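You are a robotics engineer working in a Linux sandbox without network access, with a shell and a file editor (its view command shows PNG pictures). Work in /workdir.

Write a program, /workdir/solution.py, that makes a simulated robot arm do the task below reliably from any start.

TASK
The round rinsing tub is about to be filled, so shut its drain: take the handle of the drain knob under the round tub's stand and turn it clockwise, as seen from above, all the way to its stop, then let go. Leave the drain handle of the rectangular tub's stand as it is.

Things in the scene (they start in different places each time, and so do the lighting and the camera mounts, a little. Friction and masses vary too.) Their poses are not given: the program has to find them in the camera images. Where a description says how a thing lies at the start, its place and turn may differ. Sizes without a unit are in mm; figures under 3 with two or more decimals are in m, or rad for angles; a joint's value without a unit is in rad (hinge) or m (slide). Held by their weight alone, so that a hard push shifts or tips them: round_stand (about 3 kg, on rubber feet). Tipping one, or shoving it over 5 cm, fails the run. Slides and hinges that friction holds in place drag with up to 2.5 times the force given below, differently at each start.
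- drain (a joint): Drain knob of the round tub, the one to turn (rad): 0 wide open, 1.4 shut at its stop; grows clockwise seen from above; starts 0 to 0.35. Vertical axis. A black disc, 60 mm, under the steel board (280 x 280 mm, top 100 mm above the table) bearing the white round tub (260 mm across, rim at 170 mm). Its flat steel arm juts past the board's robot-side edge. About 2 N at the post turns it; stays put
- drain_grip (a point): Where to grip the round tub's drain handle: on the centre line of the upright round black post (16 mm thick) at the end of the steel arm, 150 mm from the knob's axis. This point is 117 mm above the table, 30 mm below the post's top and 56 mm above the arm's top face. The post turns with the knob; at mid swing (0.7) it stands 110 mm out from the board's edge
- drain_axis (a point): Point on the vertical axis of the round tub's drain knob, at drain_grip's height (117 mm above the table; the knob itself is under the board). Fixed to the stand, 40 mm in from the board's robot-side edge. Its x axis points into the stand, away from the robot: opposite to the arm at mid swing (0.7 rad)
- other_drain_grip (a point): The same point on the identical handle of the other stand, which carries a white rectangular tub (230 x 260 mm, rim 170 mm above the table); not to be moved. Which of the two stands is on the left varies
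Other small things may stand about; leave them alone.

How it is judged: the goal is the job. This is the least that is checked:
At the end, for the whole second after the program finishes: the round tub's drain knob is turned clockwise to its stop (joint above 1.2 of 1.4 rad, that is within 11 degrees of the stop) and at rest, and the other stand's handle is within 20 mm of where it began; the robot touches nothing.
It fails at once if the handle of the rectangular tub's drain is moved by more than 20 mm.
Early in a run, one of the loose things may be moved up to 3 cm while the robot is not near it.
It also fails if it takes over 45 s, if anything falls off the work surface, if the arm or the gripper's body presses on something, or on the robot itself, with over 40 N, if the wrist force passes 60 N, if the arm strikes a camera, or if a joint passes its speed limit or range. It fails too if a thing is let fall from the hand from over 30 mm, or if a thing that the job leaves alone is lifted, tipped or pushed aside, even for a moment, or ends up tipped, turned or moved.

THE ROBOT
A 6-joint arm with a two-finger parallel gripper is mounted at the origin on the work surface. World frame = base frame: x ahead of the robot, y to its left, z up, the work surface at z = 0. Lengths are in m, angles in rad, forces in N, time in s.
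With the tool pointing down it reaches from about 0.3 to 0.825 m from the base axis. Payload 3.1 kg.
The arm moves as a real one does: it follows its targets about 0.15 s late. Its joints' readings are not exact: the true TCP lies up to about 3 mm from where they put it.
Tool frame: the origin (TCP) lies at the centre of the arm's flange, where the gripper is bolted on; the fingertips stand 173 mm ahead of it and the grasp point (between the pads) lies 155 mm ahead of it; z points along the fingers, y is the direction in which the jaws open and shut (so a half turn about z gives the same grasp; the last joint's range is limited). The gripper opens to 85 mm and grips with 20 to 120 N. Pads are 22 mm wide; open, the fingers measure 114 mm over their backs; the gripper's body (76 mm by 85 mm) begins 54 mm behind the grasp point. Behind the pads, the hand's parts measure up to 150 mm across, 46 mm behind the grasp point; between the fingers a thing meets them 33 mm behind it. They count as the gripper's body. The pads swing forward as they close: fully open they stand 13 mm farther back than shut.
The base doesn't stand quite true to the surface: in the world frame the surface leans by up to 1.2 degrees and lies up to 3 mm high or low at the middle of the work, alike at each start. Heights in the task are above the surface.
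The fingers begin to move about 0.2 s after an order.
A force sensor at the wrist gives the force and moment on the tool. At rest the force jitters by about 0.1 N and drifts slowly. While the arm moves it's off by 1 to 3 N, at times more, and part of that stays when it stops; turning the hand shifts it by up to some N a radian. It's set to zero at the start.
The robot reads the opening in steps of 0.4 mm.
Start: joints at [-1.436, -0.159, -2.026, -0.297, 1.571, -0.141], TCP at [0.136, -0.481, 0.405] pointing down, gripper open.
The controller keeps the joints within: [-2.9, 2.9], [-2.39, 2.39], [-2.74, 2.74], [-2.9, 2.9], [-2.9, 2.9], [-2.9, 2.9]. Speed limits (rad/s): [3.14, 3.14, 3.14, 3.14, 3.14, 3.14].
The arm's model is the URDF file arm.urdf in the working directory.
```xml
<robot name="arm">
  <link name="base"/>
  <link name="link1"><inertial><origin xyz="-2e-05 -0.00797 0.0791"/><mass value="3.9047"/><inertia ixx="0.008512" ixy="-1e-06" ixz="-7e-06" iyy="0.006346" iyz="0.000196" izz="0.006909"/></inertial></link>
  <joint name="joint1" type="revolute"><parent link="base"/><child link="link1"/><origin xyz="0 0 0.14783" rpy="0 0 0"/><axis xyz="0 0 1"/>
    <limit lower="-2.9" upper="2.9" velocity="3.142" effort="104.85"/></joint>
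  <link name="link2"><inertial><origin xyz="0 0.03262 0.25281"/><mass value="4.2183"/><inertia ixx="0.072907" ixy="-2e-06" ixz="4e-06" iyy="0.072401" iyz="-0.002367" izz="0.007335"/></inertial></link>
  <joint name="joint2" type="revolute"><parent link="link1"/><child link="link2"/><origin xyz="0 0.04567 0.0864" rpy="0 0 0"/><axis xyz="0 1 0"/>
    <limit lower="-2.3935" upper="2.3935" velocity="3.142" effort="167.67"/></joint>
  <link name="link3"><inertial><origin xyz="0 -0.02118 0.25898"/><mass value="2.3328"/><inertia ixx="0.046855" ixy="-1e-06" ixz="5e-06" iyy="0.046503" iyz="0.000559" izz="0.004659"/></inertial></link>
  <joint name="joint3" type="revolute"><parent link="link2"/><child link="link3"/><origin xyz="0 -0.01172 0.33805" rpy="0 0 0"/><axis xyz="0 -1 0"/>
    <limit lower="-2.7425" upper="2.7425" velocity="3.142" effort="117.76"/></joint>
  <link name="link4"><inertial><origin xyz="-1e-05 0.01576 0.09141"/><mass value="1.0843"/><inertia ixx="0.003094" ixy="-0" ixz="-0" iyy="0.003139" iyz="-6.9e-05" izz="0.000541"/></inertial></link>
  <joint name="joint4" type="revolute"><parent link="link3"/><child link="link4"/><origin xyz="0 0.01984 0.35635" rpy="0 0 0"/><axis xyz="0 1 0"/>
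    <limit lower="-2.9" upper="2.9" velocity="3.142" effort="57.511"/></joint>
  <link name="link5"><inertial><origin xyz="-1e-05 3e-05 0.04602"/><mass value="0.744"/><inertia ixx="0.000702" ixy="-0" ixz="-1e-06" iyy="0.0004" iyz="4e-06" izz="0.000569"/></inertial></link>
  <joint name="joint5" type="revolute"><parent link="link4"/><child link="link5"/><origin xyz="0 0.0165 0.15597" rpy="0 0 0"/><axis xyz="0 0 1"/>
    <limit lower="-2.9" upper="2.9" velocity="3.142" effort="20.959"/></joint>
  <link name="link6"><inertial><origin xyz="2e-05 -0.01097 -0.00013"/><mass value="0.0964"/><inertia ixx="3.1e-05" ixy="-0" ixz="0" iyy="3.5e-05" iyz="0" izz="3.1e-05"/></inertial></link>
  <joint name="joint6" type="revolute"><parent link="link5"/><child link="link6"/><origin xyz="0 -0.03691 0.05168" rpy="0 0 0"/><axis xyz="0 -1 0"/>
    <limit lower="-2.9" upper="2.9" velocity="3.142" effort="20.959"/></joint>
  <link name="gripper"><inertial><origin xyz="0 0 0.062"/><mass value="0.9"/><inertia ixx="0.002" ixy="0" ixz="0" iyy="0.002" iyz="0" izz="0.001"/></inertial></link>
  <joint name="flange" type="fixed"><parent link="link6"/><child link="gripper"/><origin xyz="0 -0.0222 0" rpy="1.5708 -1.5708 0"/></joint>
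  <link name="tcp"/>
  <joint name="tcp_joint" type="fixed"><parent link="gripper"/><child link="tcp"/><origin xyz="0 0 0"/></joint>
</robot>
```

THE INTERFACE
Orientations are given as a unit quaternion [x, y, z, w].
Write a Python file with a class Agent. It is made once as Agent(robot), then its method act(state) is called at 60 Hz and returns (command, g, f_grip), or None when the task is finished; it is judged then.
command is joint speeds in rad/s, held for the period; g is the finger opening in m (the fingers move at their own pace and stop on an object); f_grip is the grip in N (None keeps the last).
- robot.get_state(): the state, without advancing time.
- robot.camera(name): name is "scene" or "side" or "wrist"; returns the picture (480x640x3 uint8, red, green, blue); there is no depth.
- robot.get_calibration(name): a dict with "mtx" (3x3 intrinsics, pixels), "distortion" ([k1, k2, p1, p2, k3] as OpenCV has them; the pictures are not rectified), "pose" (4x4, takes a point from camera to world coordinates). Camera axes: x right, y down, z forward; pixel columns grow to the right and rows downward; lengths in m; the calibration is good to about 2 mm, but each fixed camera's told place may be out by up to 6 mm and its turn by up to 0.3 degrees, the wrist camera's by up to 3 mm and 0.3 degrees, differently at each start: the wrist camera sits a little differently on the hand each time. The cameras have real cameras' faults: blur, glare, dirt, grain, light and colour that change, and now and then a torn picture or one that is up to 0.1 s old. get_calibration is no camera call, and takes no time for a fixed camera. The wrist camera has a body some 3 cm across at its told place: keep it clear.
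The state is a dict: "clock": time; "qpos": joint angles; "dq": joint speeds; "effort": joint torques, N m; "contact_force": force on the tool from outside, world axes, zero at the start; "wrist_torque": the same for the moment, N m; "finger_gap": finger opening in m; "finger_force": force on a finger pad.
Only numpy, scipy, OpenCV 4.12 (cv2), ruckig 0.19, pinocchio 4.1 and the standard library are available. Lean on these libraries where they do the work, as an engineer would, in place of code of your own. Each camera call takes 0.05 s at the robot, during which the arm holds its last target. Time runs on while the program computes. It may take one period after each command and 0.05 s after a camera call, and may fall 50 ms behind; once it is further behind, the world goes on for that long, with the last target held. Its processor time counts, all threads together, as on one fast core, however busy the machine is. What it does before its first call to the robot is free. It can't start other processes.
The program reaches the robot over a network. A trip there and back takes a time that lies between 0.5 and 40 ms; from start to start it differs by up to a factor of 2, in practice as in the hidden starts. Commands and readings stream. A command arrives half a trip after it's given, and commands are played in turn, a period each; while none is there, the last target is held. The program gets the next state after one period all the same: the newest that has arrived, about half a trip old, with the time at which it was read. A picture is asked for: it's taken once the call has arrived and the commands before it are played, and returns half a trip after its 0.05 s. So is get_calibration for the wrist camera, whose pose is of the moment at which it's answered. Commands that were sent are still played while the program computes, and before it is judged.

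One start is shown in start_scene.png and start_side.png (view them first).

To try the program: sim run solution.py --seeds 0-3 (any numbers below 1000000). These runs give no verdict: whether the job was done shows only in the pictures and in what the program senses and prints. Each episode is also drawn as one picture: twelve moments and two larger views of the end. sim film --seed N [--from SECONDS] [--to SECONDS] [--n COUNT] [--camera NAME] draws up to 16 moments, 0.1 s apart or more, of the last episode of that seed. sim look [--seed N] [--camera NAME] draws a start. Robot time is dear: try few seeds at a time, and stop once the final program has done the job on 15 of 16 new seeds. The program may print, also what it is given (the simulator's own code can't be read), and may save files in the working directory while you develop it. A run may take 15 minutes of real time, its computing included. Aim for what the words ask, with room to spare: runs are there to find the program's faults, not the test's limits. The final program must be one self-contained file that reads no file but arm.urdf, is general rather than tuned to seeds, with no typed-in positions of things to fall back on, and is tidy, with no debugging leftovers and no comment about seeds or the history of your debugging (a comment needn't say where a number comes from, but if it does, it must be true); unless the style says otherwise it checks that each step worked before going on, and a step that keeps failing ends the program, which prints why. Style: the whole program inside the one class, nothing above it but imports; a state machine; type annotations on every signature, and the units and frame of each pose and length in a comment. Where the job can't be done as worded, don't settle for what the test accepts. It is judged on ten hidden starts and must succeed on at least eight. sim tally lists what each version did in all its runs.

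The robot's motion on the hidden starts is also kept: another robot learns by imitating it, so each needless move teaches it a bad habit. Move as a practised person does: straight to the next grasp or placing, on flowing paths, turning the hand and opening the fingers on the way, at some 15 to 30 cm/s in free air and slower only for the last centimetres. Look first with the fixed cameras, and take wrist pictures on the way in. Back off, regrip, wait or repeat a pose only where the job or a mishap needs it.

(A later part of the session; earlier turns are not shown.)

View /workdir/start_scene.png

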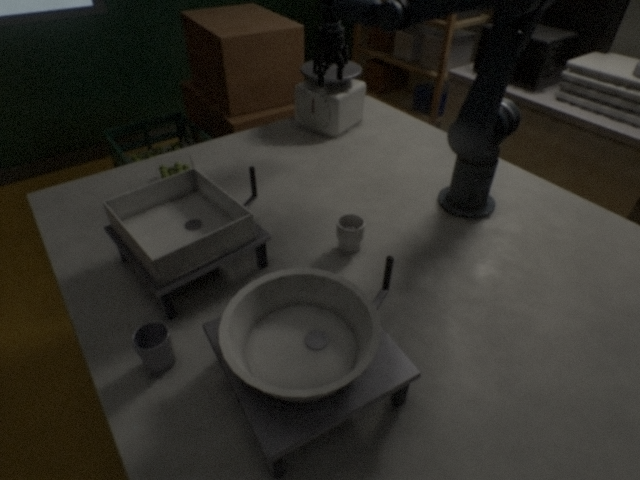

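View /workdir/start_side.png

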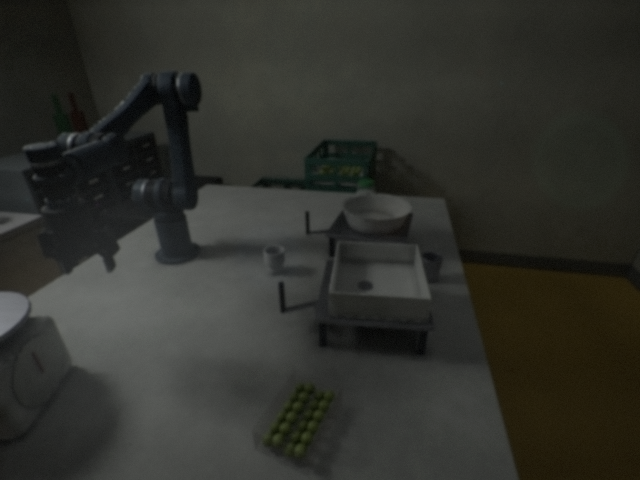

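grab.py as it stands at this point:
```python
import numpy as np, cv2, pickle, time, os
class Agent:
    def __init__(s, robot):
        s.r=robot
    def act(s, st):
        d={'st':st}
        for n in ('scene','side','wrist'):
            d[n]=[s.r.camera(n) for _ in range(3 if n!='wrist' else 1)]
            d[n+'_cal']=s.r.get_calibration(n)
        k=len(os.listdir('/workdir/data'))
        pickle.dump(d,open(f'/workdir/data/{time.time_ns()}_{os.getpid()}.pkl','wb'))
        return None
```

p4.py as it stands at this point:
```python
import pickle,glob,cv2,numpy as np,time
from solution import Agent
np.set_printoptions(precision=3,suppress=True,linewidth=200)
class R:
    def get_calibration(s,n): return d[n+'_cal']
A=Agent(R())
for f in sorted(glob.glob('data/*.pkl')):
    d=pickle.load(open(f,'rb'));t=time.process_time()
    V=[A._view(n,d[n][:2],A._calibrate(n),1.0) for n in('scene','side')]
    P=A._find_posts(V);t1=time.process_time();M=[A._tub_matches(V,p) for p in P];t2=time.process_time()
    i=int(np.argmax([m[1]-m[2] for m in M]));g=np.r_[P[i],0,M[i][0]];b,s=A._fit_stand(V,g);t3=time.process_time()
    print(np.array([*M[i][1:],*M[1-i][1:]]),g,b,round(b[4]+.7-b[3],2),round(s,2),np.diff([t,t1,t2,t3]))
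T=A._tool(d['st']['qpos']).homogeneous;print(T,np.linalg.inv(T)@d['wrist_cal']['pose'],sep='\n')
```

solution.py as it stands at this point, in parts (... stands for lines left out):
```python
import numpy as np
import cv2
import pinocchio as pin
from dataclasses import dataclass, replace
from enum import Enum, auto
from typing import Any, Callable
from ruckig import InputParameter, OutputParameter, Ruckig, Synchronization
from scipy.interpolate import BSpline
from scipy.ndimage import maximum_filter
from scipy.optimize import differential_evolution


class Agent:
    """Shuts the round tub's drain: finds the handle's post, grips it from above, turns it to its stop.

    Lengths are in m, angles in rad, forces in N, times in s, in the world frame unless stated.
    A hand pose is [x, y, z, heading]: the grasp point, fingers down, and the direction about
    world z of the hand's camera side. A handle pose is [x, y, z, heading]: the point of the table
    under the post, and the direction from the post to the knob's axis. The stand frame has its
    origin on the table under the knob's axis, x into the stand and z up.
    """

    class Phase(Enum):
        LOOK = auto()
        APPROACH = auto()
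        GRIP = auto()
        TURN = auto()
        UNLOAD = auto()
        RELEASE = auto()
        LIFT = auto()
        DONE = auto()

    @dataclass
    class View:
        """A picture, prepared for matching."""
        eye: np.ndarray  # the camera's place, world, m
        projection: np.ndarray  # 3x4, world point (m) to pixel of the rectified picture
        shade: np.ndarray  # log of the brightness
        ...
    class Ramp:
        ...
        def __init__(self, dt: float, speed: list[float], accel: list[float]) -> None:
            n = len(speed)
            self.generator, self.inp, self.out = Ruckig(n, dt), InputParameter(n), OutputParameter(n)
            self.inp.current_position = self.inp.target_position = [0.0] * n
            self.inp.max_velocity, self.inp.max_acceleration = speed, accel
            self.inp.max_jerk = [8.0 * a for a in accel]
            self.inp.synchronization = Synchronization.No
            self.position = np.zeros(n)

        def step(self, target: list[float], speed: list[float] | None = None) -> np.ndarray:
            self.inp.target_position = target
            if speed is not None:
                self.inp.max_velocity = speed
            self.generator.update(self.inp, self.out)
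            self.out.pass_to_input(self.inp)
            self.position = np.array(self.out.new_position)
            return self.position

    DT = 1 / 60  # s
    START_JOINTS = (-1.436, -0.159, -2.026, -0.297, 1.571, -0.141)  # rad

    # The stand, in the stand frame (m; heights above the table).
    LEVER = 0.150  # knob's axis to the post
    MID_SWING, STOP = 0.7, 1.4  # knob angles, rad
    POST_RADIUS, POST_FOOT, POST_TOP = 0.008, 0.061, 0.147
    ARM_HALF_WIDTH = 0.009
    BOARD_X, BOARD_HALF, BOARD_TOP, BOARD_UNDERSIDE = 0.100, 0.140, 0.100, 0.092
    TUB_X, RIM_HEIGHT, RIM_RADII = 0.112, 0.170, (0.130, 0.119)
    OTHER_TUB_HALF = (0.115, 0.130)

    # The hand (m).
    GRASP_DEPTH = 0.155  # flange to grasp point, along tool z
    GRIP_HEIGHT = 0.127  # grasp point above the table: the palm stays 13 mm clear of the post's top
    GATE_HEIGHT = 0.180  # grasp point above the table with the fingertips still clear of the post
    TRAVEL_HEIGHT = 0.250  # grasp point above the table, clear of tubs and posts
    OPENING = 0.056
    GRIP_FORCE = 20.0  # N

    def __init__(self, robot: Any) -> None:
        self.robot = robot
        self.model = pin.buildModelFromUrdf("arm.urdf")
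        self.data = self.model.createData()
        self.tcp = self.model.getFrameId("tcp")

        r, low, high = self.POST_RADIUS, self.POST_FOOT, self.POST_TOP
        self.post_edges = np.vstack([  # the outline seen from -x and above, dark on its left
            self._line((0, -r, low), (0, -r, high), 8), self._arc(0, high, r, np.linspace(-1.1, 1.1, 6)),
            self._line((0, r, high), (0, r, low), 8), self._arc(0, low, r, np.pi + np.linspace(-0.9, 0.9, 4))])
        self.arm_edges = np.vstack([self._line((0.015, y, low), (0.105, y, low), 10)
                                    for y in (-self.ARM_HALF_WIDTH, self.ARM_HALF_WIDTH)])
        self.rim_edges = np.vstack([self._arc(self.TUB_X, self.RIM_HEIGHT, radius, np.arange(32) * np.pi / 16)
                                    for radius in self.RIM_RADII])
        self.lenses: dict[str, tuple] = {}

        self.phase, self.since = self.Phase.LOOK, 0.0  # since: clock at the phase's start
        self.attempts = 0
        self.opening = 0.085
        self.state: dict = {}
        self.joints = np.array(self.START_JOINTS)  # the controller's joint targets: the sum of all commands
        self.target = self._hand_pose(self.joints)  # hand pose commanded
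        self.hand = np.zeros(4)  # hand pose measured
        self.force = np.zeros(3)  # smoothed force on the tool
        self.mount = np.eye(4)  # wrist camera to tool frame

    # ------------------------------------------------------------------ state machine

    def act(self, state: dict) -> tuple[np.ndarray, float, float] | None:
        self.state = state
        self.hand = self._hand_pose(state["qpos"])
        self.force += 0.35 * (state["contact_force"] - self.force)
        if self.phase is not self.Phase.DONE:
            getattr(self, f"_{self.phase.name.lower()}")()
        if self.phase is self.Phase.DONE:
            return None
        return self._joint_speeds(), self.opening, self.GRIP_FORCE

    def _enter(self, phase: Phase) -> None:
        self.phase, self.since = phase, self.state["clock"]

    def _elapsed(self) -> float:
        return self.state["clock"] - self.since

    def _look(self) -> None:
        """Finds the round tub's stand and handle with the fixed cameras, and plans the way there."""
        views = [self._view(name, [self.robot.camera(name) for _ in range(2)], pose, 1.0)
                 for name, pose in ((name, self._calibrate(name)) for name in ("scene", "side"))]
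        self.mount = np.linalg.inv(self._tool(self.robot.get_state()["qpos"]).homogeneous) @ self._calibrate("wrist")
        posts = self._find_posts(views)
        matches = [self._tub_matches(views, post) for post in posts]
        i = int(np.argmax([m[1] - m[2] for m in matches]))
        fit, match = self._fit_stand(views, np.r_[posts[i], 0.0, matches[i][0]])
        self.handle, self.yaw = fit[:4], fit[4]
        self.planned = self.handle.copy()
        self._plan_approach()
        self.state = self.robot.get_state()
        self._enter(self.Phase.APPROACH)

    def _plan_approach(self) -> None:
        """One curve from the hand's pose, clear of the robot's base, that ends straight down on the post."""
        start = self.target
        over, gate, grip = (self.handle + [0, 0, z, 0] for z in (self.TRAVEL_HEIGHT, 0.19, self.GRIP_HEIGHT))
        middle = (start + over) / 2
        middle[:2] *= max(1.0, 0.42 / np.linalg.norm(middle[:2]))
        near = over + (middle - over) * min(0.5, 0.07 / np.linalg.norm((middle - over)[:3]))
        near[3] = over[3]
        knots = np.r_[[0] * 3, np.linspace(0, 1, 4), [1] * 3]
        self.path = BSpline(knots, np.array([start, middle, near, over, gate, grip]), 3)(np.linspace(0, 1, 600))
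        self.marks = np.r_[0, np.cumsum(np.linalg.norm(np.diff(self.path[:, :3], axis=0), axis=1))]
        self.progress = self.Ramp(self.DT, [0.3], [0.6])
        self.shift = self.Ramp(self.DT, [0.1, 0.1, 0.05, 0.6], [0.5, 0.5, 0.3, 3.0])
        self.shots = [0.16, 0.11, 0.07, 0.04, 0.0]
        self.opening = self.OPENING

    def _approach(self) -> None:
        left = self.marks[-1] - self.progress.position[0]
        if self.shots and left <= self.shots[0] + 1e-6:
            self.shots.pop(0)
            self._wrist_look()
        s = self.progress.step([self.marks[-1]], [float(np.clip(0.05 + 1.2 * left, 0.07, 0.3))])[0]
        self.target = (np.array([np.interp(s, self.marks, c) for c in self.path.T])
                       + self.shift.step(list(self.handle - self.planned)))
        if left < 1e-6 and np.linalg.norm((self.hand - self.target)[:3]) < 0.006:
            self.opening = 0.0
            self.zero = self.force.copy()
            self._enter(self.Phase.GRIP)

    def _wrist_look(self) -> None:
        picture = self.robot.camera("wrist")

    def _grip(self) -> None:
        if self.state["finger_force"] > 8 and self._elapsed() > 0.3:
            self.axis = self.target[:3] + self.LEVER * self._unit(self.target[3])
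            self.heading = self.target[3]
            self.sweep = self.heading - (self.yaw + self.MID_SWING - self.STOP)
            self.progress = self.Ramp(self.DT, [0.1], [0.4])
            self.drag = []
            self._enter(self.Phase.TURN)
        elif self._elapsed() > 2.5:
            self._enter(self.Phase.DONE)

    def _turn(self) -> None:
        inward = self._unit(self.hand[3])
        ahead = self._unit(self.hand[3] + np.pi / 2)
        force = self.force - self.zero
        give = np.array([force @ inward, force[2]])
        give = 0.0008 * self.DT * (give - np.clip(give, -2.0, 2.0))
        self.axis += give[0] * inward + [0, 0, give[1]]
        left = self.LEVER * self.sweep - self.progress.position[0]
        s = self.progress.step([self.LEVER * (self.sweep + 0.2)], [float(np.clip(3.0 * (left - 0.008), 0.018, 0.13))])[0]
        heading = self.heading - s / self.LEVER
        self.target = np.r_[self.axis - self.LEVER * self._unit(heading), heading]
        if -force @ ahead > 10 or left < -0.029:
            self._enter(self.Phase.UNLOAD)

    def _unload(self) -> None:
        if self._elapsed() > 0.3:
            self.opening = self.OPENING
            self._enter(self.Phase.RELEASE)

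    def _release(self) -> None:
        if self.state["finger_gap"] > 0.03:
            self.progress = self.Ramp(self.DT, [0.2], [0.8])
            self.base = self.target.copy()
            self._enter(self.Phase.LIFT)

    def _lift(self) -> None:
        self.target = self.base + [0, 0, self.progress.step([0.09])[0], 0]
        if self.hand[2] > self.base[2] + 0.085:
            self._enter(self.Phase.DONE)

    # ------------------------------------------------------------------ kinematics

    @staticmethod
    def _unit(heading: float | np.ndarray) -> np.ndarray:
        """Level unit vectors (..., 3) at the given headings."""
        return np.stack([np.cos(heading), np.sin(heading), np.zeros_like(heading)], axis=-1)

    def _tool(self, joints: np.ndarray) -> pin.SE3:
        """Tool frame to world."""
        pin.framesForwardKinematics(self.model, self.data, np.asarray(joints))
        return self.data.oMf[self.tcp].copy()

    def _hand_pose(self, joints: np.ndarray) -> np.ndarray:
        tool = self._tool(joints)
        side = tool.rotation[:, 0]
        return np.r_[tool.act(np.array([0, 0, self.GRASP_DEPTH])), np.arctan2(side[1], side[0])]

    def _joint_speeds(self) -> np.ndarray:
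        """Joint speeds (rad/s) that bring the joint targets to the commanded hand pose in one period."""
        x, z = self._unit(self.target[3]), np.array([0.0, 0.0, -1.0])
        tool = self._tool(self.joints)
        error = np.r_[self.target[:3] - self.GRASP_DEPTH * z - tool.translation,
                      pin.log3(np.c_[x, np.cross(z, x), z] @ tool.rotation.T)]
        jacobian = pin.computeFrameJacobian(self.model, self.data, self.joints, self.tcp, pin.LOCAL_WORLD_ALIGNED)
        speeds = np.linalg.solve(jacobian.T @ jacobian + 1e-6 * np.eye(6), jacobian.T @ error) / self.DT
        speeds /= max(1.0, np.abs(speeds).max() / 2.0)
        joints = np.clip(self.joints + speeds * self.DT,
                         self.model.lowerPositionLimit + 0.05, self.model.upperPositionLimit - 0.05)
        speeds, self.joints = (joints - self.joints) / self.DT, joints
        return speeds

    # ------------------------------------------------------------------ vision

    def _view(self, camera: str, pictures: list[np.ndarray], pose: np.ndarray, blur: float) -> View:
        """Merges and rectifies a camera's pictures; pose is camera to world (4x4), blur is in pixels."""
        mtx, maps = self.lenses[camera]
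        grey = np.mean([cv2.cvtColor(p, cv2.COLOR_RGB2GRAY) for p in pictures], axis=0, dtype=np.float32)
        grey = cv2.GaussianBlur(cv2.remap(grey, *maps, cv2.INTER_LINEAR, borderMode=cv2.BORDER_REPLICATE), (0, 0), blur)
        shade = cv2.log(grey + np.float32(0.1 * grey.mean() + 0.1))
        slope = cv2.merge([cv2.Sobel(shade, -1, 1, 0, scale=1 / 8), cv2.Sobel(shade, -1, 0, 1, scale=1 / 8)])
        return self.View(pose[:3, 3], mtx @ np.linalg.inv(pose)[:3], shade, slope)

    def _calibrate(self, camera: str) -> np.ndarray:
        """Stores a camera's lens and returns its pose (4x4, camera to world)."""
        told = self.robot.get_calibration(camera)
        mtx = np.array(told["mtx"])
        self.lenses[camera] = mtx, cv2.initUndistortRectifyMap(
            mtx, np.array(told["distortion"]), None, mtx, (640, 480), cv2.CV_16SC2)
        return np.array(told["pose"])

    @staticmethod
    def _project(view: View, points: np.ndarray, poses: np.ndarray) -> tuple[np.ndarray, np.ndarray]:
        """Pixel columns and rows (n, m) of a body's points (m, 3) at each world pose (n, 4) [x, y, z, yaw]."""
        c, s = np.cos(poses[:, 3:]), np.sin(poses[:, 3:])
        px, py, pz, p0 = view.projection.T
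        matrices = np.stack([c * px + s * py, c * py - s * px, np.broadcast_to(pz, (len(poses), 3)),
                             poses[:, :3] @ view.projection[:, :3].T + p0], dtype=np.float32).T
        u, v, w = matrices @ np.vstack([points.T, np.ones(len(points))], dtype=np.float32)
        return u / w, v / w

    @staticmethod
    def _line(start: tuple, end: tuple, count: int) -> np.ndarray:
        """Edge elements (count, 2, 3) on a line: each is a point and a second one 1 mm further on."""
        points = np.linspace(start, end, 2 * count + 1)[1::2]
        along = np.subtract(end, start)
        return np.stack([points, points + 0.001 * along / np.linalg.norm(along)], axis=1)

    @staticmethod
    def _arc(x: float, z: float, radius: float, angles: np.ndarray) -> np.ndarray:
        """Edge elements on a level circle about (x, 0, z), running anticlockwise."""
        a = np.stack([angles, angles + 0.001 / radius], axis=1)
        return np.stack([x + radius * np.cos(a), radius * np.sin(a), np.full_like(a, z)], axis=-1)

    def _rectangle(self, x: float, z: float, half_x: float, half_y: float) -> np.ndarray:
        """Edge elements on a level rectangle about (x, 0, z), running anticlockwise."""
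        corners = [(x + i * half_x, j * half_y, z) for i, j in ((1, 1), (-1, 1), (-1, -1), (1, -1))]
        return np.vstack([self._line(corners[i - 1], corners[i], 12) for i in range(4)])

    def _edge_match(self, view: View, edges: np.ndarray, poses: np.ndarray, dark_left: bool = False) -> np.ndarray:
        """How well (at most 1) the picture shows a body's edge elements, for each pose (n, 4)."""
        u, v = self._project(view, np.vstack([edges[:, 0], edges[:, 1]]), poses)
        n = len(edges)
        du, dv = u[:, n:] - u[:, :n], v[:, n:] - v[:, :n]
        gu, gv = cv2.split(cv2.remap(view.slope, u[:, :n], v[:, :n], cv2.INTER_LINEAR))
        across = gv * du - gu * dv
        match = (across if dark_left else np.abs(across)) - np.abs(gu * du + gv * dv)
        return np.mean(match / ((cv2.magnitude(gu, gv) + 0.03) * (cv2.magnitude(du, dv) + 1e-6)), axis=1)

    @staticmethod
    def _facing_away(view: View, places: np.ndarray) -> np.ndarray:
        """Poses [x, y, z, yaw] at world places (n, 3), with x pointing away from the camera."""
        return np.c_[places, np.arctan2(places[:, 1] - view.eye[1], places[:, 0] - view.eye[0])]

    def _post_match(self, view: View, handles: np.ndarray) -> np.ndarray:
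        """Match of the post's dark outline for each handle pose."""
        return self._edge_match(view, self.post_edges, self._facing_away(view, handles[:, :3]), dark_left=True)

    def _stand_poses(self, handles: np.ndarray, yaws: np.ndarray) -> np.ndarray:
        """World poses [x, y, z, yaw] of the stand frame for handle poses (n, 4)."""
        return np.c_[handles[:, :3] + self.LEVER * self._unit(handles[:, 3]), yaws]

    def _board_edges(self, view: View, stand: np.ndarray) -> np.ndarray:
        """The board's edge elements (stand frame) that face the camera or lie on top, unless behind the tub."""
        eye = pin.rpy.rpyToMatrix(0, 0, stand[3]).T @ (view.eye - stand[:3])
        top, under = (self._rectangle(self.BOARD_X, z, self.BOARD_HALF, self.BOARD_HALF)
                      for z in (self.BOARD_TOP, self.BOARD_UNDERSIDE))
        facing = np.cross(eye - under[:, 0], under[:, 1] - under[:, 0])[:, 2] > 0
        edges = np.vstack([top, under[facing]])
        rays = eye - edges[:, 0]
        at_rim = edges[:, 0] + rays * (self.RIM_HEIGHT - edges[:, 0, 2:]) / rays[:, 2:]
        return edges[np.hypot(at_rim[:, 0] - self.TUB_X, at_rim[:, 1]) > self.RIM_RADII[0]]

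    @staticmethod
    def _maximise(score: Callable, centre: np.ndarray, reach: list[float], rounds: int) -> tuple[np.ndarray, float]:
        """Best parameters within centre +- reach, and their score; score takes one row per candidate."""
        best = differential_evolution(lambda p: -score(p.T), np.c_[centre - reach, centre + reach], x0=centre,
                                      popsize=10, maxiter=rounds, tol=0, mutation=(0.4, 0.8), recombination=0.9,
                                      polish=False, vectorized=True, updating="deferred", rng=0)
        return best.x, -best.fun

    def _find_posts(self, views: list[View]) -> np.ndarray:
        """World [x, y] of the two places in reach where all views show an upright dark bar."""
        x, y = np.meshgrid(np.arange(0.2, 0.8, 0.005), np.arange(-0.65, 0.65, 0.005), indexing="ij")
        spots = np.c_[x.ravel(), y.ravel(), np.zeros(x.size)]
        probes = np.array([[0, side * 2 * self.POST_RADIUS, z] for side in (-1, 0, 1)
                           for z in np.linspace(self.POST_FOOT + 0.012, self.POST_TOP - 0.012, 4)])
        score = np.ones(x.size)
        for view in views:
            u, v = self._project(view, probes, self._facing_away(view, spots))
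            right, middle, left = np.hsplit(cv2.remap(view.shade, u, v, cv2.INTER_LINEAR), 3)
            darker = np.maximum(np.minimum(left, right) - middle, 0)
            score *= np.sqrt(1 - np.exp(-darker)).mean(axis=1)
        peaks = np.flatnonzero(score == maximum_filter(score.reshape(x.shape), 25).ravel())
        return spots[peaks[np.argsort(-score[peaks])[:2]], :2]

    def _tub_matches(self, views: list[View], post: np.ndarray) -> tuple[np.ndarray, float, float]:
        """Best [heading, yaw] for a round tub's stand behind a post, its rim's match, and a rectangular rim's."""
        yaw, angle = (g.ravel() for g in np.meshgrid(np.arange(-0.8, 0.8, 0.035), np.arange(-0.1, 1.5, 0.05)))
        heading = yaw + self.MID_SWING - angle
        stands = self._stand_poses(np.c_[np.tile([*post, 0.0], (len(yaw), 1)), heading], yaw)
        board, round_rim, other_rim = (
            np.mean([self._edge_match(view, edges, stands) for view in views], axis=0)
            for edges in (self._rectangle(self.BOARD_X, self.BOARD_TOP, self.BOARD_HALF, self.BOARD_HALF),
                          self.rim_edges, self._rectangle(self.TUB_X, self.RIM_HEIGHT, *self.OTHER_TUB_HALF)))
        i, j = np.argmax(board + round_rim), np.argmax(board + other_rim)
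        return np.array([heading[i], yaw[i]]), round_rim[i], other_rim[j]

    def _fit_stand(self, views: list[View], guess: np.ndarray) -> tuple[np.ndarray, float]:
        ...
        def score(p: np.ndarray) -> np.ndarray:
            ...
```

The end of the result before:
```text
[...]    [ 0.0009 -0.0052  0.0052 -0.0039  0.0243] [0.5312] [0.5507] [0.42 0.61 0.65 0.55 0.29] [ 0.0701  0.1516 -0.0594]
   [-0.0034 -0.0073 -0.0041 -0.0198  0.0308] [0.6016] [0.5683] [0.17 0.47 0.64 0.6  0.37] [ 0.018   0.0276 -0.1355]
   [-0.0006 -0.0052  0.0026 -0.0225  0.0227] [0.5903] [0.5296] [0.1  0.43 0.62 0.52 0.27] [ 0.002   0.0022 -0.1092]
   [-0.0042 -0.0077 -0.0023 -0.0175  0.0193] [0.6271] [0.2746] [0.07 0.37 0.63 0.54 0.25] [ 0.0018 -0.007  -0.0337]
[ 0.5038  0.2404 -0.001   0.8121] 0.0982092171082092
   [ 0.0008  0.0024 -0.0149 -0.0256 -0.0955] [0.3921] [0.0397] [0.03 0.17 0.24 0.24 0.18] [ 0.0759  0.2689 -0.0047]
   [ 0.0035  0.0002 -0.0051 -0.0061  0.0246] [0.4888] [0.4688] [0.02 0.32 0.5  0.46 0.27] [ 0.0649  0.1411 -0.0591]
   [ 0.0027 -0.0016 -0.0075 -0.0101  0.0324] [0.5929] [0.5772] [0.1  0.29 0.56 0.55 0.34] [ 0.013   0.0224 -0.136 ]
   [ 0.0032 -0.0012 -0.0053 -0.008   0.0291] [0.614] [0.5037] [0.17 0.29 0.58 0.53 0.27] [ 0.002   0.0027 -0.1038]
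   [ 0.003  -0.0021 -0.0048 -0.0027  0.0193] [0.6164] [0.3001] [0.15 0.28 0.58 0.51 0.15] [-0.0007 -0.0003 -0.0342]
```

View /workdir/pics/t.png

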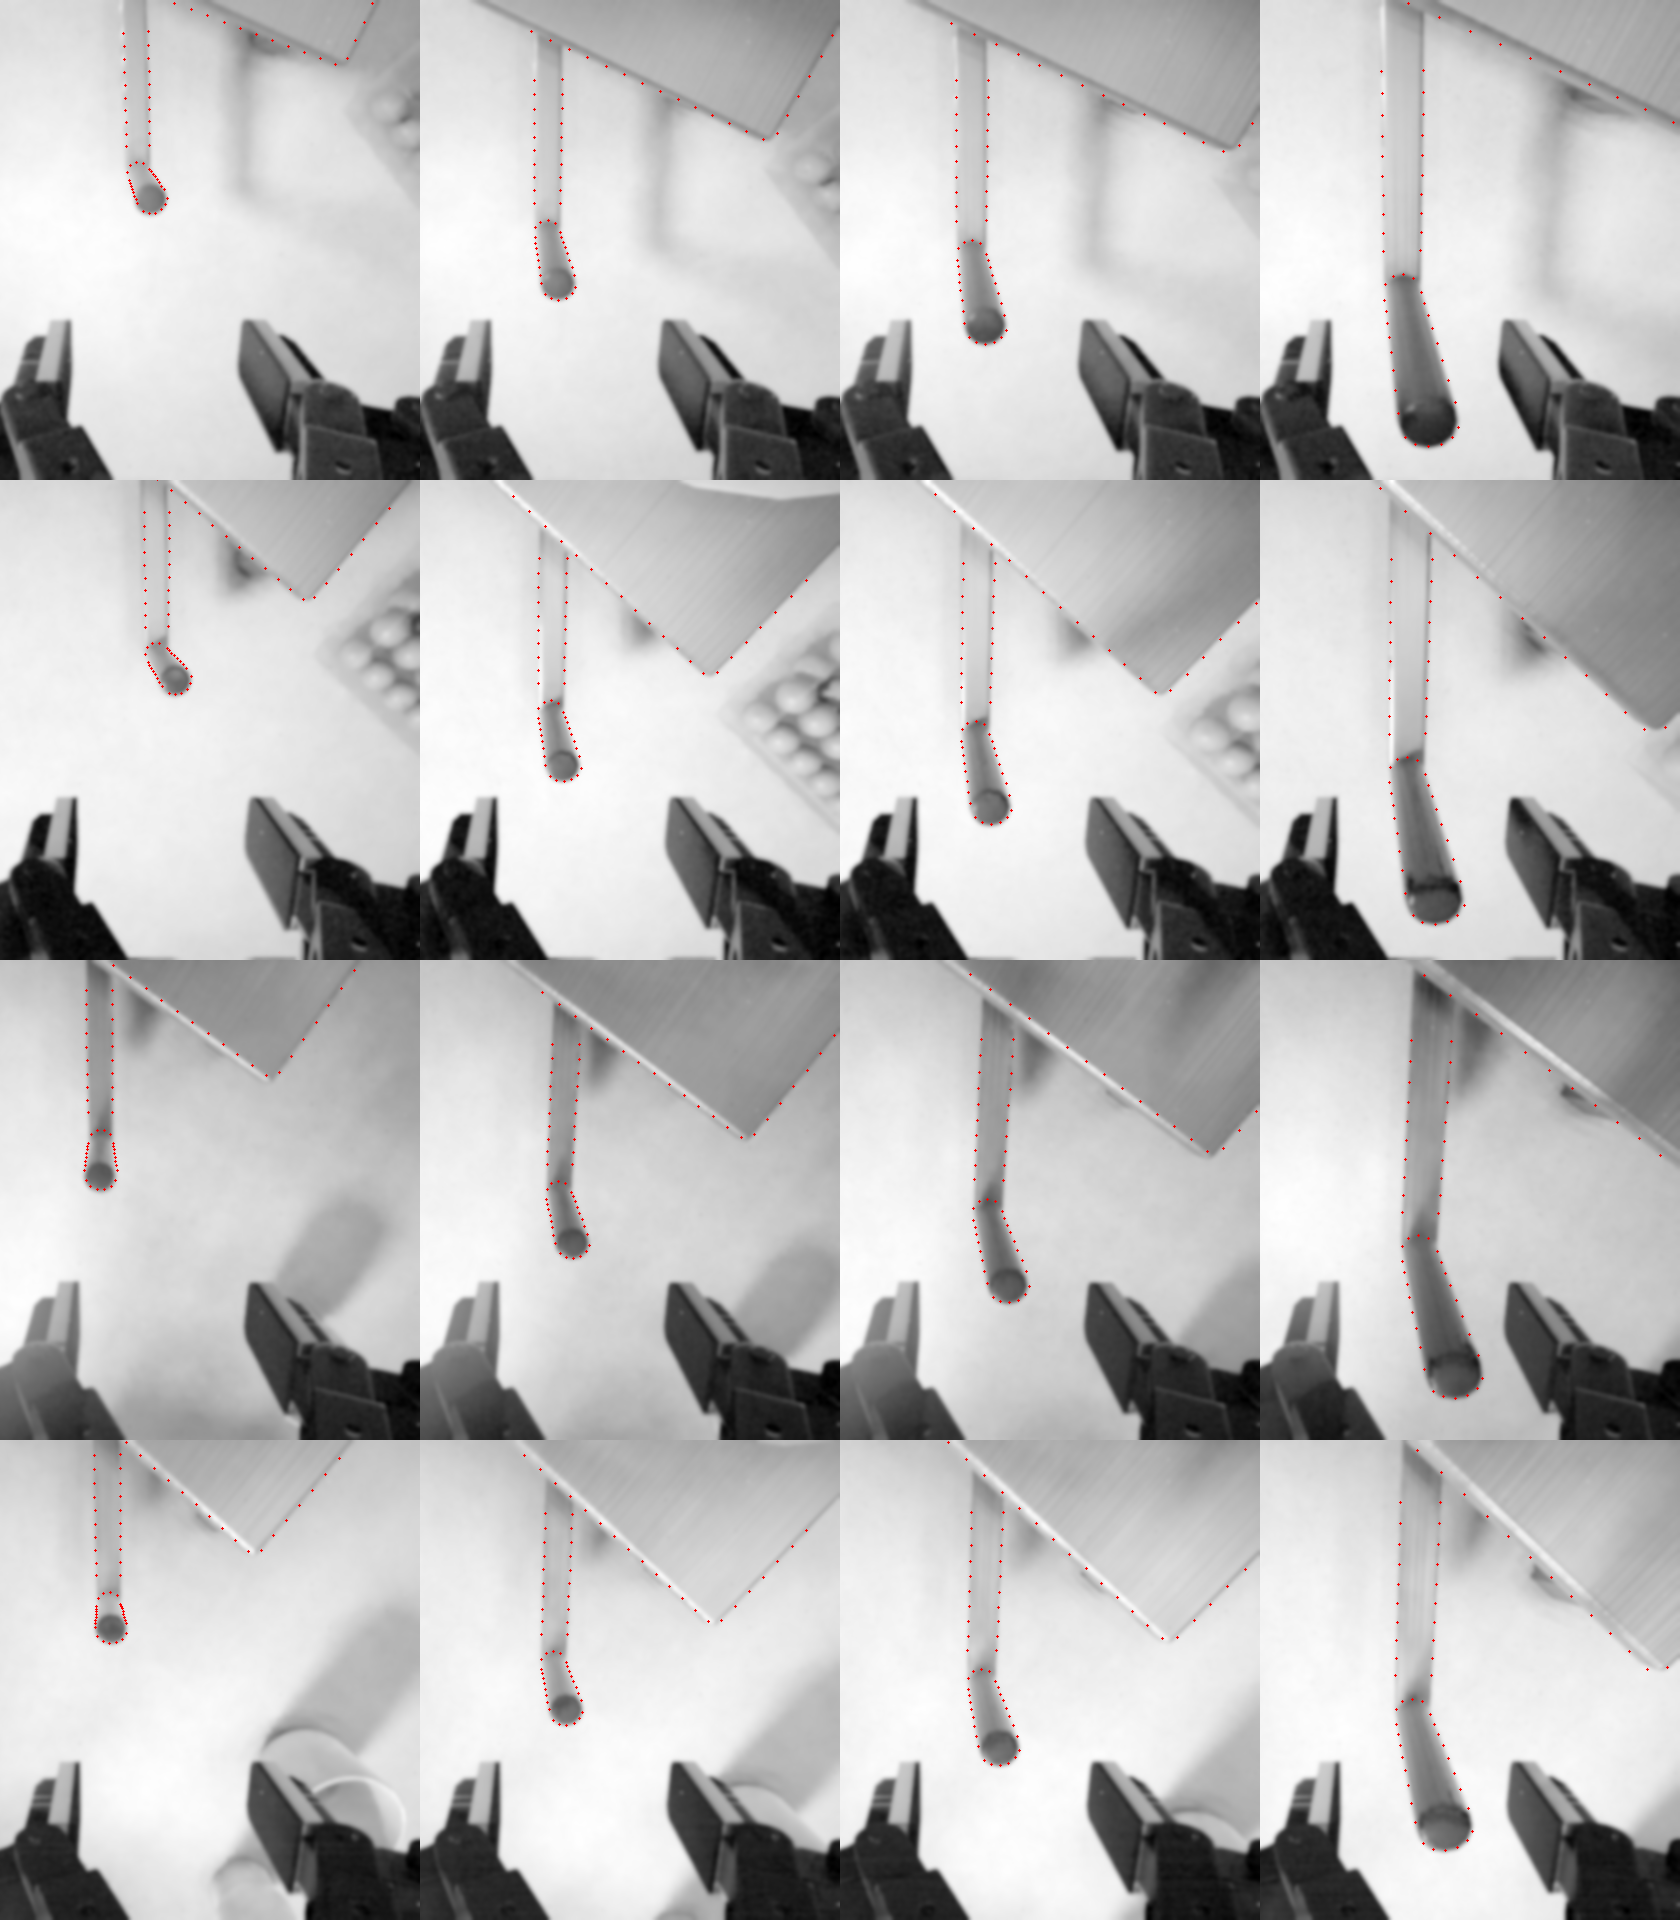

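```bash
cd /workdir; cat > edit.py <<'E'
s=open('solution.py').read()
def between(a,b,new):
    global s
    i=s.index(a);j=s.index(b,i) if b else len(s);s=s[:i]+new+s[j:]
between('import numpy','class Agent','''from dataclasses import dataclass
from enum import Enum, auto
from typing import Any, Callable

import cv2
import numpy as np
import pinocchio as pin
from ruckig import InputParameter, OutputParameter, Ruckig, Synchronization
from scipy.interpolate import BSpline
from scipy.ndimage import maximum_filter
from scipy.optimize import differential_evolution


''')
between('    Lengths are in m','    class Phase','''    Lengths are in m, angles in rad, forces in N and times in s, in the world frame unless stated.
    A hand pose is [x, y, z, heading]: the grasp point, fingers down, and the direction of tool x
    (the camera's side) about world z. A handle pose is [x, y, z, heading]: the point of the table
    under the post, and the direction from the post to the knob's axis. The stand frame has its
    origin on the table under the knob's axis, x into the stand (at its yaw) and z up. A fix is a
    handle pose followed by the knob's angle.
    """

''')
s=s.replace("        UNLOAD = auto()\n","").replace("        LIFT = auto()\n","        LIFT = auto()\n        CHECK = auto()\n")
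between('            self.position = np.zeros(n)','    DT =','''            self.position = np.zeros(n)

        def step(self, target: list[float], speed: list[float] | None = None) -> np.ndarray:
            self.inp.target_position = target
            if speed is not None:
                self.inp.max_velocity = speed
            self.generator.update(self.inp, self.out)
            self.out.pass_to_input(self.inp)
            self.position = np.array(self.out.new_position)
            return self.position

''')
s=s.replace("ARM_HALF_WIDTH = 0.009","ARM_HALF_WIDTH = 0.008")
between('    # The hand (m).','    def __init__(self, robot','''    # The hand (m; heights are of the grasp point above the table).
    GRASP_DEPTH = 0.155  # flange to grasp point, along tool z
    GRIP_HEIGHT = 0.128  # the palm stays 14 mm clear of the post's top
    GATE_HEIGHT = 0.172  # the fingertips are still above the post
    LIFT_HEIGHT = 0.210  # the wrist camera sees the handle and the board's corner
    TRAVEL_HEIGHT = 0.250  # clear of tubs and posts
    OPENING = 0.056
    # The stand slides under some 8 N at the post. Closing only to the post's thickness holds it
    # lightly, so that the arm's tracking errors make it slip on the pads and do not drag the stand.
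    HOLD_GAP = 2 * POST_RADIUS
    GRIP_FORCE = 20.0  # N, upper limit

    SHUT = 1.35  # rad, least measured knob angle that counts as at the stop
    MAX_MISHAPS = 4

''')
between('        self.rim_edges = np','    # ------------------------------------------------------------------ kinem','''        self.rim_edges = np.vstack([self._arc(self.TUB_X, self.RIM_HEIGHT, radius, np.arange(32) * np.pi / 16)
                                    for radius in self.RIM_RADII])
        board = self._rectangle(self.BOARD_X, self.BOARD_TOP, self.BOARD_HALF, self.BOARD_HALF, 24)
        self.front_edges = board[board[:, 0, 0] < 0.03]  # the robot-side edge and its two corners
        self.lenses: dict[str, tuple] = {}  # camera name: intrinsics and rectifying maps
        self.mount = np.eye(4)  # wrist camera to tool frame, m

        self.steps = {self.Phase.LOOK: self._look, self.Phase.APPROACH: self._approach, self.Phase.GRIP: self._grip,
                      self.Phase.TURN: self._turn, self.Phase.RELEASE: self._release, self.Phase.LIFT: self._lift,
                      self.Phase.CHECK: self._check}
        self.phase, self.since = self.Phase.LOOK, 0.0  # since: the clock at the phase's start
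        self.mishaps = 0
        self.state: dict = {}
        self.joints = np.array(self.START_JOINTS)  # the controller's joint targets: start plus all commands
        self.target = self._hand_pose(self.joints)  # hand pose commanded
        self.hand = self.target.copy()  # hand pose measured
        self.opening = self.OPENING  # finger gap commanded, m
        self.forces: list[np.ndarray] = []  # wrist forces during this phase, world axes
        self.fix = np.zeros(5)  # best knowledge of the round tub's handle

        self.origin = self.target.copy()  # hand pose from which the present move is measured
        self.progress = self.Ramp(self.DT, [0.3], [0.6])  # distance along the present move, m
        self.path = np.zeros((0, 4))  # hand poses of the approach
        self.marks = np.zeros(0)  # distance along the path at each of them, m
        self.planned = np.zeros(4)  # handle pose for which the path was laid
        self.shift = self.Ramp(self.DT, [0.1] * 4, [0.5] * 4)  # correction added to the path, as a hand pose
        self.sightings: list[np.ndarray | None] = []  # wrist camera fixes during the approach
        self.last_shot = 0.0  # the clock at the last of them
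        self.aimed = self.confirmed = False  # one sighting agreed with the fix; two agreed with each other
        self.pad_forces: list[float] = []  # finger forces during the turn

    # ------------------------------------------------------------------ state machine

    def act(self, state: dict) -> tuple[np.ndarray, float, float] | None:
        self.state = state
        self.hand = self._hand_pose(state["qpos"])
        self.forces.append(np.array(state["contact_force"]))
        self.steps[self.phase]()
        if self.phase is self.Phase.DONE:
            return None
        return self._joint_speeds(), self.opening, self.GRIP_FORCE

    def _enter(self, phase: Phase) -> None:
        self.phase, self.since = phase, self.state["clock"]
        self.origin, self.forces = self.target.copy(), []

    def _elapsed(self) -> float:
        return self.state["clock"] - self.since

    def _force_step(self) -> np.ndarray:
        """Change of the wrist force (world axes) over the last third of a second, which leaves out its drift."""
        if len(self.forces) < 8:
            return np.zeros(3)
        return np.mean(self.forces[-2:], axis=0) - np.median(self.forces[-24:-6], axis=0)

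    def _note_mishap(self, reason: str) -> None:
        print(f"{self.phase.name}: {reason}")
        self.mishaps += 1

    def _let_go(self, mishap: str | None = None) -> None:
        """Stops the hand where it is and opens it; it will rise and see how the knob stands."""
        if mishap:
            self._note_mishap(mishap)
        self.target, self.opening = self.hand.copy(), self.OPENING
        self._enter(self.Phase.RELEASE)

    def _finish(self, message: str) -> None:
        print(message)
        self._enter(self.Phase.DONE)

    def _retry(self, phase: Phase) -> None:
        """Goes on with a phase, unless too much has gone wrong or time is short."""
        if self.mishaps >= self.MAX_MISHAPS or self.state["clock"] > 35.0:
            self._finish(f"Giving up after {self.mishaps} mishaps (listed above): the drain is not known to be shut.")
            return
        if phase is self.Phase.APPROACH:
            self._plan_approach()
        self._enter(phase)

    def _look(self) -> None:
        """Finds the round tub's handle with the fixed cameras."""
        views = []
        for camera in ("scene", "side"):
            pose = self._calibrate(camera)
            views.append(self._view(camera, [self.robot.camera(camera) for _ in range(2 + self.mishaps)], pose, 1.0))
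        wrist = self._calibrate("wrist")
        self.mount = self._tool(self.robot.get_state()["qpos"]).inverse().homogeneous @ wrist
        fix = self._find_handle(views)
        if fix is None:
            self._note_mishap("the fixed cameras show no post with a round tub behind it")
            self._retry(self.Phase.LOOK)
        elif fix[4] > self.SHUT:
            self._finish(f"Drain shut: the fixed cameras show the knob at {fix[4]:.2f} rad.")
        else:
            self.fix = fix
            self._retry(self.Phase.APPROACH)

    def _plan_approach(self) -> None:
        """Lays one curve from the hand's pose, clear of the robot's base, that ends straight down on the post."""
        self.planned, start = self.fix[:4].copy(), self.target
        over, lower, grip = (self.planned + [0, 0, z, 0]
                             for z in (self.TRAVEL_HEIGHT, self.GATE_HEIGHT + 0.018, self.GRIP_HEIGHT))
        over[2] = min(over[2], start[2])
        middle = (start + over) / 2
        distance = np.linalg.norm((over - start)[:2])
        if distance > 0.2:
            middle[:2] *= max(1.0, 0.42 / np.linalg.norm(middle[:2]))
        near = over + (middle - over) * 0.14 / max(distance, 0.28)
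        near[3] = over[3]
        knots = np.r_[[0] * 3, np.linspace(0, 1, 4), [1] * 3]
        self.path = BSpline(knots, np.array([start, middle, near, over, lower, grip]), 3)(np.linspace(0, 1, 600))
        steps = np.diff(self.path, axis=0) * [1, 1, 1, 0.05]  # a turn counts as 0.05 m per rad
        self.marks = np.r_[0, np.cumsum(np.linalg.norm(steps, axis=1))]
        self.progress = self.Ramp(self.DT, [0.3], [0.6])
        self.shift = self.Ramp(self.DT, [0.12, 0.12, 0.05, 0.8], [0.6, 0.6, 0.3, 4.0])
        self.sightings, self.aimed, self.confirmed = [], False, False

    def _approach(self) -> None:
        """Follows the path, correcting it by wrist pictures; the fingers stay above the post until they are over it."""
        left = self.marks[-1] - self.progress.position[0]
        if not self.confirmed and left < 0.08 and self.state["clock"] > self.last_shot + 0.3:
            self._sight()
        correction = self.fix[:4] - self.planned
        off = np.linalg.norm((correction - self.shift.position)[:2])
        end = self.marks[-1] - (0.0 if self.aimed and off < 0.01 else self.GATE_HEIGHT - self.GRIP_HEIGHT)
        done = self.progress.step([end], [float(np.clip(0.06 + 1.2 * left, 0.07, 0.3))])[0]
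        self.target = np.array([np.interp(done, self.marks, c) for c in self.path.T]) + self.shift.step(list(correction))
        if left < 0.06 and np.linalg.norm(self._force_step()) > 8.0:
            self._let_go("the hand touched something on the way down")
        elif self.confirmed and left < 1e-4 and off < 1e-4:
            self.opening = self.HOLD_GAP
            self._enter(self.Phase.GRIP)
        elif not self.confirmed and len(self.sightings) >= 6:
            self._let_go("the wrist camera does not confirm the handle")

    def _sight(self) -> None:
        """Updates the fix from a wrist picture; two pictures must agree, as one may be torn or old."""
        seen = self._wrist_fix()
        self.last_shot = self.state["clock"]
        earlier = [fix for fix in self.sightings if fix is not None]
        self.sightings.append(seen)
        if seen is None:
            return
        alike = [fix for fix in earlier
                 if np.linalg.norm((fix - seen)[:2]) < 0.005 and np.abs(fix - seen)[3:].max() < 0.05]
        self.confirmed = bool(alike)
        self.aimed = self.confirmed or np.linalg.norm((seen - self.fix)[:2]) < 0.012
        self.fix = np.mean([seen, *alike], axis=0)
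        self.fix[2] = (self.fix[2] + self.planned[2]) / 2  # a view from above is no surer of height than the plan

    def _grip(self) -> None:
        if self.state["finger_gap"] < self.HOLD_GAP + 0.001 and self.state["finger_force"] > 0.8:
            self.progress, self.pad_forces = self.Ramp(self.DT, [0.14], [0.45]), []
            self._enter(self.Phase.TURN)
        elif self._elapsed() > 1.2:
            self._let_go("the fingers did not close on the post")

    def _turn(self) -> None:
        """Swings the hand about the knob's axis, creeping over the last centimetre until the stop is felt."""
        sweep = self.LEVER * (self.STOP - self.fix[4])  # arc to the stop as the cameras have it, m
        overrun = 0.012  # m of arc allowed beyond that
        speed = float(np.clip(3.5 * (sweep - self.progress.position[0] - 0.006), 0.018, 0.14))
        turn = self.progress.step([sweep + overrun], [speed])[0] / self.LEVER
        axis = self.origin[:3] + self.LEVER * self._unit(self.origin[3])
        self.target = np.r_[axis - self.LEVER * self._unit(self.origin[3] - turn), self.origin[3] - turn]

        turned = self.origin[3] - self.hand[3]
        left = sweep - self.LEVER * turned
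        self.pad_forces.append(self.state["finger_force"])
        felt = left < 0.012 and self.pad_forces[-1] > np.percentile(self.pad_forces, 75) + 1.0
        mishap = None
        if len(self.pad_forces) > 12 and max(self.pad_forces[-12:]) < 0.3:
            mishap = "the post slipped out of the fingers"
        elif np.linalg.norm(self.forces[-1] - self.forces[0]) > 25.0 or self._elapsed() > 6.0:
            mishap = "the handle is blocked"
        if mishap or felt or left < 0.001 - overrun:
            self.fix = np.r_[self.hand[:2], self.fix[2], self.hand[3], min(self.fix[4] + turned, self.STOP)]
            self._let_go(mishap)

    def _release(self) -> None:
        if self.state["finger_gap"] > self.HOLD_GAP + 0.006:
            self.progress = self.Ramp(self.DT, [0.22], [0.9])
            self._enter(self.Phase.LIFT)
        elif self._elapsed() > 2.0:
            self._finish("Giving up: the fingers do not open.")

    def _lift(self) -> None:
        rise = max(0.0, self.fix[2] + self.LIFT_HEIGHT - self.origin[2])
        self.target = self.origin + [0, 0, self.progress.step([rise])[0], 0]
        if self.hand[2] > self.origin[2] + rise - 0.004:
            self._enter(self.Phase.CHECK)
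        elif self._elapsed() > 3.0:
            self._finish("Giving up: the hand does not rise.")

    def _check(self) -> None:
        """Reads the knob's angle from the handle's arm and the board's edge; a bad reading is taken again."""
        seen = None
        for _ in range(3):
            again = self._wrist_fix()
            if again is not None and again[4] > self.SHUT:
                self._finish(f"Drain shut: the wrist camera shows the knob at {again[4]:.2f} rad.")
                return
            seen = seen if again is None else again
        if seen is None:
            self._note_mishap("the wrist camera does not show the handle")
            self._retry(self.Phase.LOOK)
        else:
            self._note_mishap(f"the knob stands at only {seen[4]:.2f} rad")
            self.fix = np.r_[seen[:2], self.fix[2], seen[3:]]
            self._retry(self.Phase.APPROACH)

''')
s=s.replace("half_x: float, half_y: float)","half_x: float, half_y: float, count: int = 12)").replace("corners[i], 12)","corners[i], count)")
s=s.replace('''about (x, 0, z), running anticlockwise."""
        corners''','''about (x, 0, z), count to a side, running anticlockwise."""
        corners''')
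between('    def _stand_poses','    def _board_edges','''    def _stand_poses(self, fixes: np.ndarray) -> np.ndarray:
        """World poses [x, y, z, yaw] of the stand frame for fixes (n, 5)."""
        return np.c_[fixes[:, :3] + self.LEVER * self._unit(fixes[:, 3]), fixes[:, 3] + fixes[:, 4] - self.MID_SWING]

''')
s=s.replace("of the two places in reach where all views show an upright dark bar","of the three places in reach where all views best show an upright dark bar").replace("score[peaks])[:2]]","score[peaks])[:3]]")
between('    def _tub_matches',None,'''    def _guess_round_stand(self, views: list[View], post: np.ndarray) -> tuple[float, np.ndarray]:
        """Match and rough fix of a round tub's stand behind a post (world [x, y]); 0 if the tub there is not round."""
        yaw, angle = (g.ravel() for g in np.meshgrid(np.arange(-0.8, 0.8, 0.035), np.arange(-0.1, 1.5, 0.05)))
        fixes = np.c_[np.tile([*post, 0.0], (len(yaw), 1)), yaw + self.MID_SWING - angle, angle]
        stands = self._stand_poses(fixes)
        board, round_rim, other_rim = (
            np.mean([self._edge_match(view, edges, stands) for view in views], axis=0)
            for edges in (self._rectangle(self.BOARD_X, self.BOARD_TOP, self.BOARD_HALF, self.BOARD_HALF),
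                          self.rim_edges, self._rectangle(self.TUB_X, self.RIM_HEIGHT, *self.OTHER_TUB_HALF)))
        i, j = np.argmax(board + round_rim), np.argmax(board + other_rim)
        return (board[i] + round_rim[i] if round_rim[i] > other_rim[j] + 0.05 else 0.0), fixes[i]

    def _find_handle(self, views: list[View]) -> np.ndarray | None:
        """Fix of the round tub's handle from the two fixed cameras, if they show it."""
        match, guess = max((self._guess_round_stand(views, post) for post in self._find_posts(views)),
                           key=lambda candidate: candidate[0])
        if match < 0.35:
            return None
        boards = [self._board_edges(view, self._stand_poses(guess[None])[0]) for view in views]

        def score(p: np.ndarray) -> np.ndarray:
            """p holds a fix and the height by which each camera's calibration departs from their mean."""
            total = np.zeros(len(p))
            for view, board, sign in zip(views, boards, (1, -1)):
                fixes = p[:, :5] + sign * np.outer(p[:, 5], [0, 0, 1, 0, 0])
                stands = self._stand_poses(fixes)
                total += (self._edge_match(view, board, stands) + self._edge_match(view, self.rim_edges, stands)
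                          + 0.5 * self._post_match(view, fixes)
                          + 0.3 * self._edge_match(view, self.arm_edges, fixes[:, :4]))
            return total

        return self._maximise(score, np.r_[guess, 0.0], [0.01, 0.01, 0.015, 0.2, 0.25, 0.008], 45)[0][:5]

    def _wrist_fix(self) -> np.ndarray | None:
        """Takes a wrist picture and returns the fix it shows, if any."""
        before = self.robot.get_state()
        picture = self.robot.camera("wrist")
        after = self.robot.get_state()
        taken = after["clock"] - 0.05  # a camera call returns 0.05 s after the exposure
        joints = [np.interp(taken, [before["clock"], after["clock"]], q) for q in zip(before["qpos"], after["qpos"])]
        return self._match_handle(self._view("wrist", [picture], self._tool(joints).homogeneous @ self.mount, 2.0))

    def _match_handle(self, view: View) -> np.ndarray | None:
        """Fix from the post, arm and board's edge in a close view, searched within 5 cm of the present fix."""
        def handle(p: np.ndarray) -> np.ndarray:
            return self._post_match(view, p) + 0.6 * self._edge_match(view, self.arm_edges, p[:, :4])

        def board(p: np.ndarray) -> np.ndarray:
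            return self._edge_match(view, self.front_edges, self._stand_poses(p))

        dx, dy = (g.ravel() for g in np.meshgrid(*[np.arange(-0.05, 0.051, 0.002)] * 2))
        grid = self.fix + np.c_[dx, dy, np.zeros((len(dx), 3))]
        guess = grid[np.argmax(handle(grid))]
        turn, angle = (g.ravel() for g in np.meshgrid(*[np.arange(-0.24, 0.25, 0.015)] * 2))
        grid = guess + np.c_[np.zeros((len(turn), 3)), turn, angle]
        guess = grid[np.argmax(handle(grid) + board(grid))]
        best = self._maximise(lambda p: handle(p) + board(p), guess, [0.005, 0.005, 0.012, 0.05, 0.08], 25)[0][None]
        return best[0] if self._post_match(view, best)[0] > 0.3 and board(best)[0] > 0.08 else None
''')
s=s.replace("rounds: int) -> tuple[np.ndarray, float]:","rounds: int) -> np.ndarray:").replace("reach, and their score; score","reach; score").replace("return best.x, -best.fun","return best.x").replace("45)[0][:5]","45)[:5]").replace("25)[0][None]","25)[None]")
open('solution.py','w').write(s)
E
python edit.py
python - <<'E'
s=open('tail.txt').read()
s=s.replace("handle=getattr(s,'handle',np.zeros(4)).copy()","fix=s.fix.copy()").replace("getattr(s,'handle',np.zeros(4)).round(4), round(getattr(s,'yaw',0),3), s.force.round(1), round(st['finger_gap'],4)","s.fix.round(4)").replace("yaw=getattr(s,'yaw',0)","yaw=s.fix[3]+s.fix[4]-.7").replace("CUT=16","CUT=40")
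s=s.replace("    def act(s, st):","""    def _match_handle(s, v):
        f = super()._match_handle(v); s.log.setdefault('wr',[]).append((s.fix.copy(), f))
        print('   wrist', None if f is None else (f.round(4), 'yaw', round(f[3]+f[4]-.7,3), 'axis', s._stand_poses(f[None])[0,:2].round(4), 'post/board', s._post_match(v,f[None]).round(2), s._edge_match(v,s.front_edges,s._stand_poses(f[None])).round(2)))
        return f
    def act(s, st):""").replace("CUT=40","CUT=40\nnp.set_printoptions(suppress=True, linewidth=200, legacy='1.25')")
open('tail.txt','w').write(s)
E
cat > p4.py <<'E'
import pickle,glob,cv2,numpy as np,time
from solution import Agent
np.set_printoptions(precision=3,suppress=True,linewidth=200)
class R:
    def get_calibration(s,n): return d[n+'_cal'] if 'st' in d else d['cal'][n]
A=Agent(R())
for f in sorted(glob.glob('data/*.pkl')):
    d=pickle.load(open(f,'rb'));t=time.process_time()
    V=[A._view(n,d[n][:2],A._calibrate(n),1.0) for n in('scene','side')]
    print(A._find_handle(V),round(time.process_time()-t,2),np.array([A._guess_round_stand(V,p)[0] for p in A._find_posts(V)]))
rng=np.random.default_rng(0)
for f in sorted(glob.glob('logs/*'))[1:5]:
    d=L=pickle.load(open(f,'rb'));A._calibrate('wrist');h0=L['rows'][0]['handle'];c=np.r_[h0,L['yaw']+.7-h0[3]];print(c)
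    for n,p,a,b in [x for x in L['pics'] if x[0]=='wrist'][2:4]:
      for k in range(4):
        t=time.process_time();A.fix=c+(k>0)*rng.uniform(-1,1,5)*[.03,.03,.003,.15,.05]
        w=(b['clock']-.05-a['clock'])/(b['clock']-a['clock']);q=a['qpos']+w*(b['qpos']-a['qpos'])
        r=A._match_handle(A._view(n,[p],A._tool(q).homogeneous@L['mount'],2.0));print('   ',k,None if r is None else (r-c),round(time.process_time()-t,3))
E
OMP_NUM_THREADS=1 OPENBLAS_NUM_THREADS=1 python p4.py
```

```text
[0.507 0.243 0.001 0.766 0.07 ] 0.48 [0.   0.71 0.  ]
[ 0.545 -0.334 -0.007  0.564  0.279] 0.44 [0.705 0.    0.   ]
[ 0.51   0.179 -0.003  0.392  0.075] 0.45 [0.798 0.    0.42 ]
[ 0.519 -0.37  -0.003  0.808  0.018] 0.44 [0.797 0.    0.225]
[ 0.41  -0.254 -0.002  0.619  0.248] 0.44 [0.863 0.    0.   ]
[ 0.523  0.19  -0.003  0.421  0.245] 0.44 [0.    0.838 0.194]
[ 0.508  0.088 -0.002  0.421  0.211] 0.45 [0.    0.796 0.   ]
[ 0.486 -0.22  -0.002  0.693  0.104] 0.48 [0.747 0.    0.   ]
[ 0.568 -0.349 -0.004  0.795  0.129] 0.47 [0.746 0.    0.   ]
[ 0.461  0.158 -0.008  0.493  0.35 ] 0.48 [0.    0.598 0.   ]
[ 0.492  0.129 -0.002  0.472  0.052] 0.49 [0.    0.796 0.   ]
[ 0.515 -0.233 -0.     0.457  0.211] 0.48 [0.754 0.    0.3  ]
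[ 0.476  0.172 -0.     0.18   0.319] 0.51 [0.    0.795 0.215]
[ 0.359 -0.281 -0.002  0.634  0.082] 0.49 [0.879 0.    0.306]
[ 0.545 -0.334 -0.008  0.564  0.279]
    0 [-0.003  0.     0.001  0.008  0.014] 0.119
    1 [-0.003  0.     0.001  0.008  0.013] 0.116
    2 [-0.003  0.     0.001  0.009  0.013] 0.116
    3 [-0.003  0.     0.001  0.008  0.014] 0.118
    0 [-0.004 -0.001  0.003  0.012  0.007] 0.07
    1 [-0.004 -0.001  0.003  0.012  0.007] 0.072
    2 [-0.004 -0.001  0.003  0.012  0.007] 0.072
    3 [-0.004 -0.001  0.003  0.012  0.007] 0.075
[ 0.519 -0.369 -0.003  0.806  0.022]
    0 [-0.002 -0.002  0.003  0.008 -0.021] 0.123
    1 [-0.002 -0.002  0.003  0.007 -0.022] 0.123
    2 [-0.002 -0.002  0.003  0.007 -0.022] 0.123
    3 [-0.002 -0.002  0.003  0.007 -0.022] 0.121
    0 [-0.004 -0.005 -0.002  0.005 -0.002] 0.123
    1 [-0.002 -0.003  0.004  0.013 -0.02 ] 0.123
    2 [-0.002 -0.003  0.004  0.014 -0.02 ] 0.124
    3 [-0.002 -0.003  0.004  0.014 -0.019] 0.122
[ 0.508  0.177 -0.005  0.39   0.094]
    0 [-0.003 -0.007 -0.003 -0.018  0.049] 0.141
    1 [-0.003 -0.007 -0.003 -0.018  0.049] 0.141
    2 [-0.003 -0.007 -0.003 -0.018  0.05 ] 0.142
    3 [-0.    -0.005  0.003 -0.02   0.042] 0.14
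    0 [-0.002 -0.007 -0.001 -0.019  0.043] 0.141
    1 [-0.002 -0.006 -0.001 -0.019  0.041] 0.14
    2 [-0.002 -0.006 -0.    -0.019  0.025] 0.137
    3 [-0.002 -0.007 -0.001 -0.019  0.042] 0.138
[ 0.504  0.24  -0.001  0.812 -0.014]
    0 [ 0.003 -0.    -0.004 -0.007  0.027] 0.138
    1 [ 0.004  0.001  0.001 -0.009  0.038] 0.139
    2 [ 0.004  0.001  0.    -0.01   0.038] 0.135
    3 [ 0.003 -0.    -0.004 -0.007  0.026] 0.134
    0 [ 0.003 -0.001 -0.005 -0.009  0.035] 0.134
    1 [ 0.003 -0.001 -0.005 -0.009  0.035] 0.134
    2 [ 0.003 -0.001 -0.006 -0.009  0.036] 0.137
    3 [ 0.003 -0.001 -0.005 -0.009  0.034] 0.137
```

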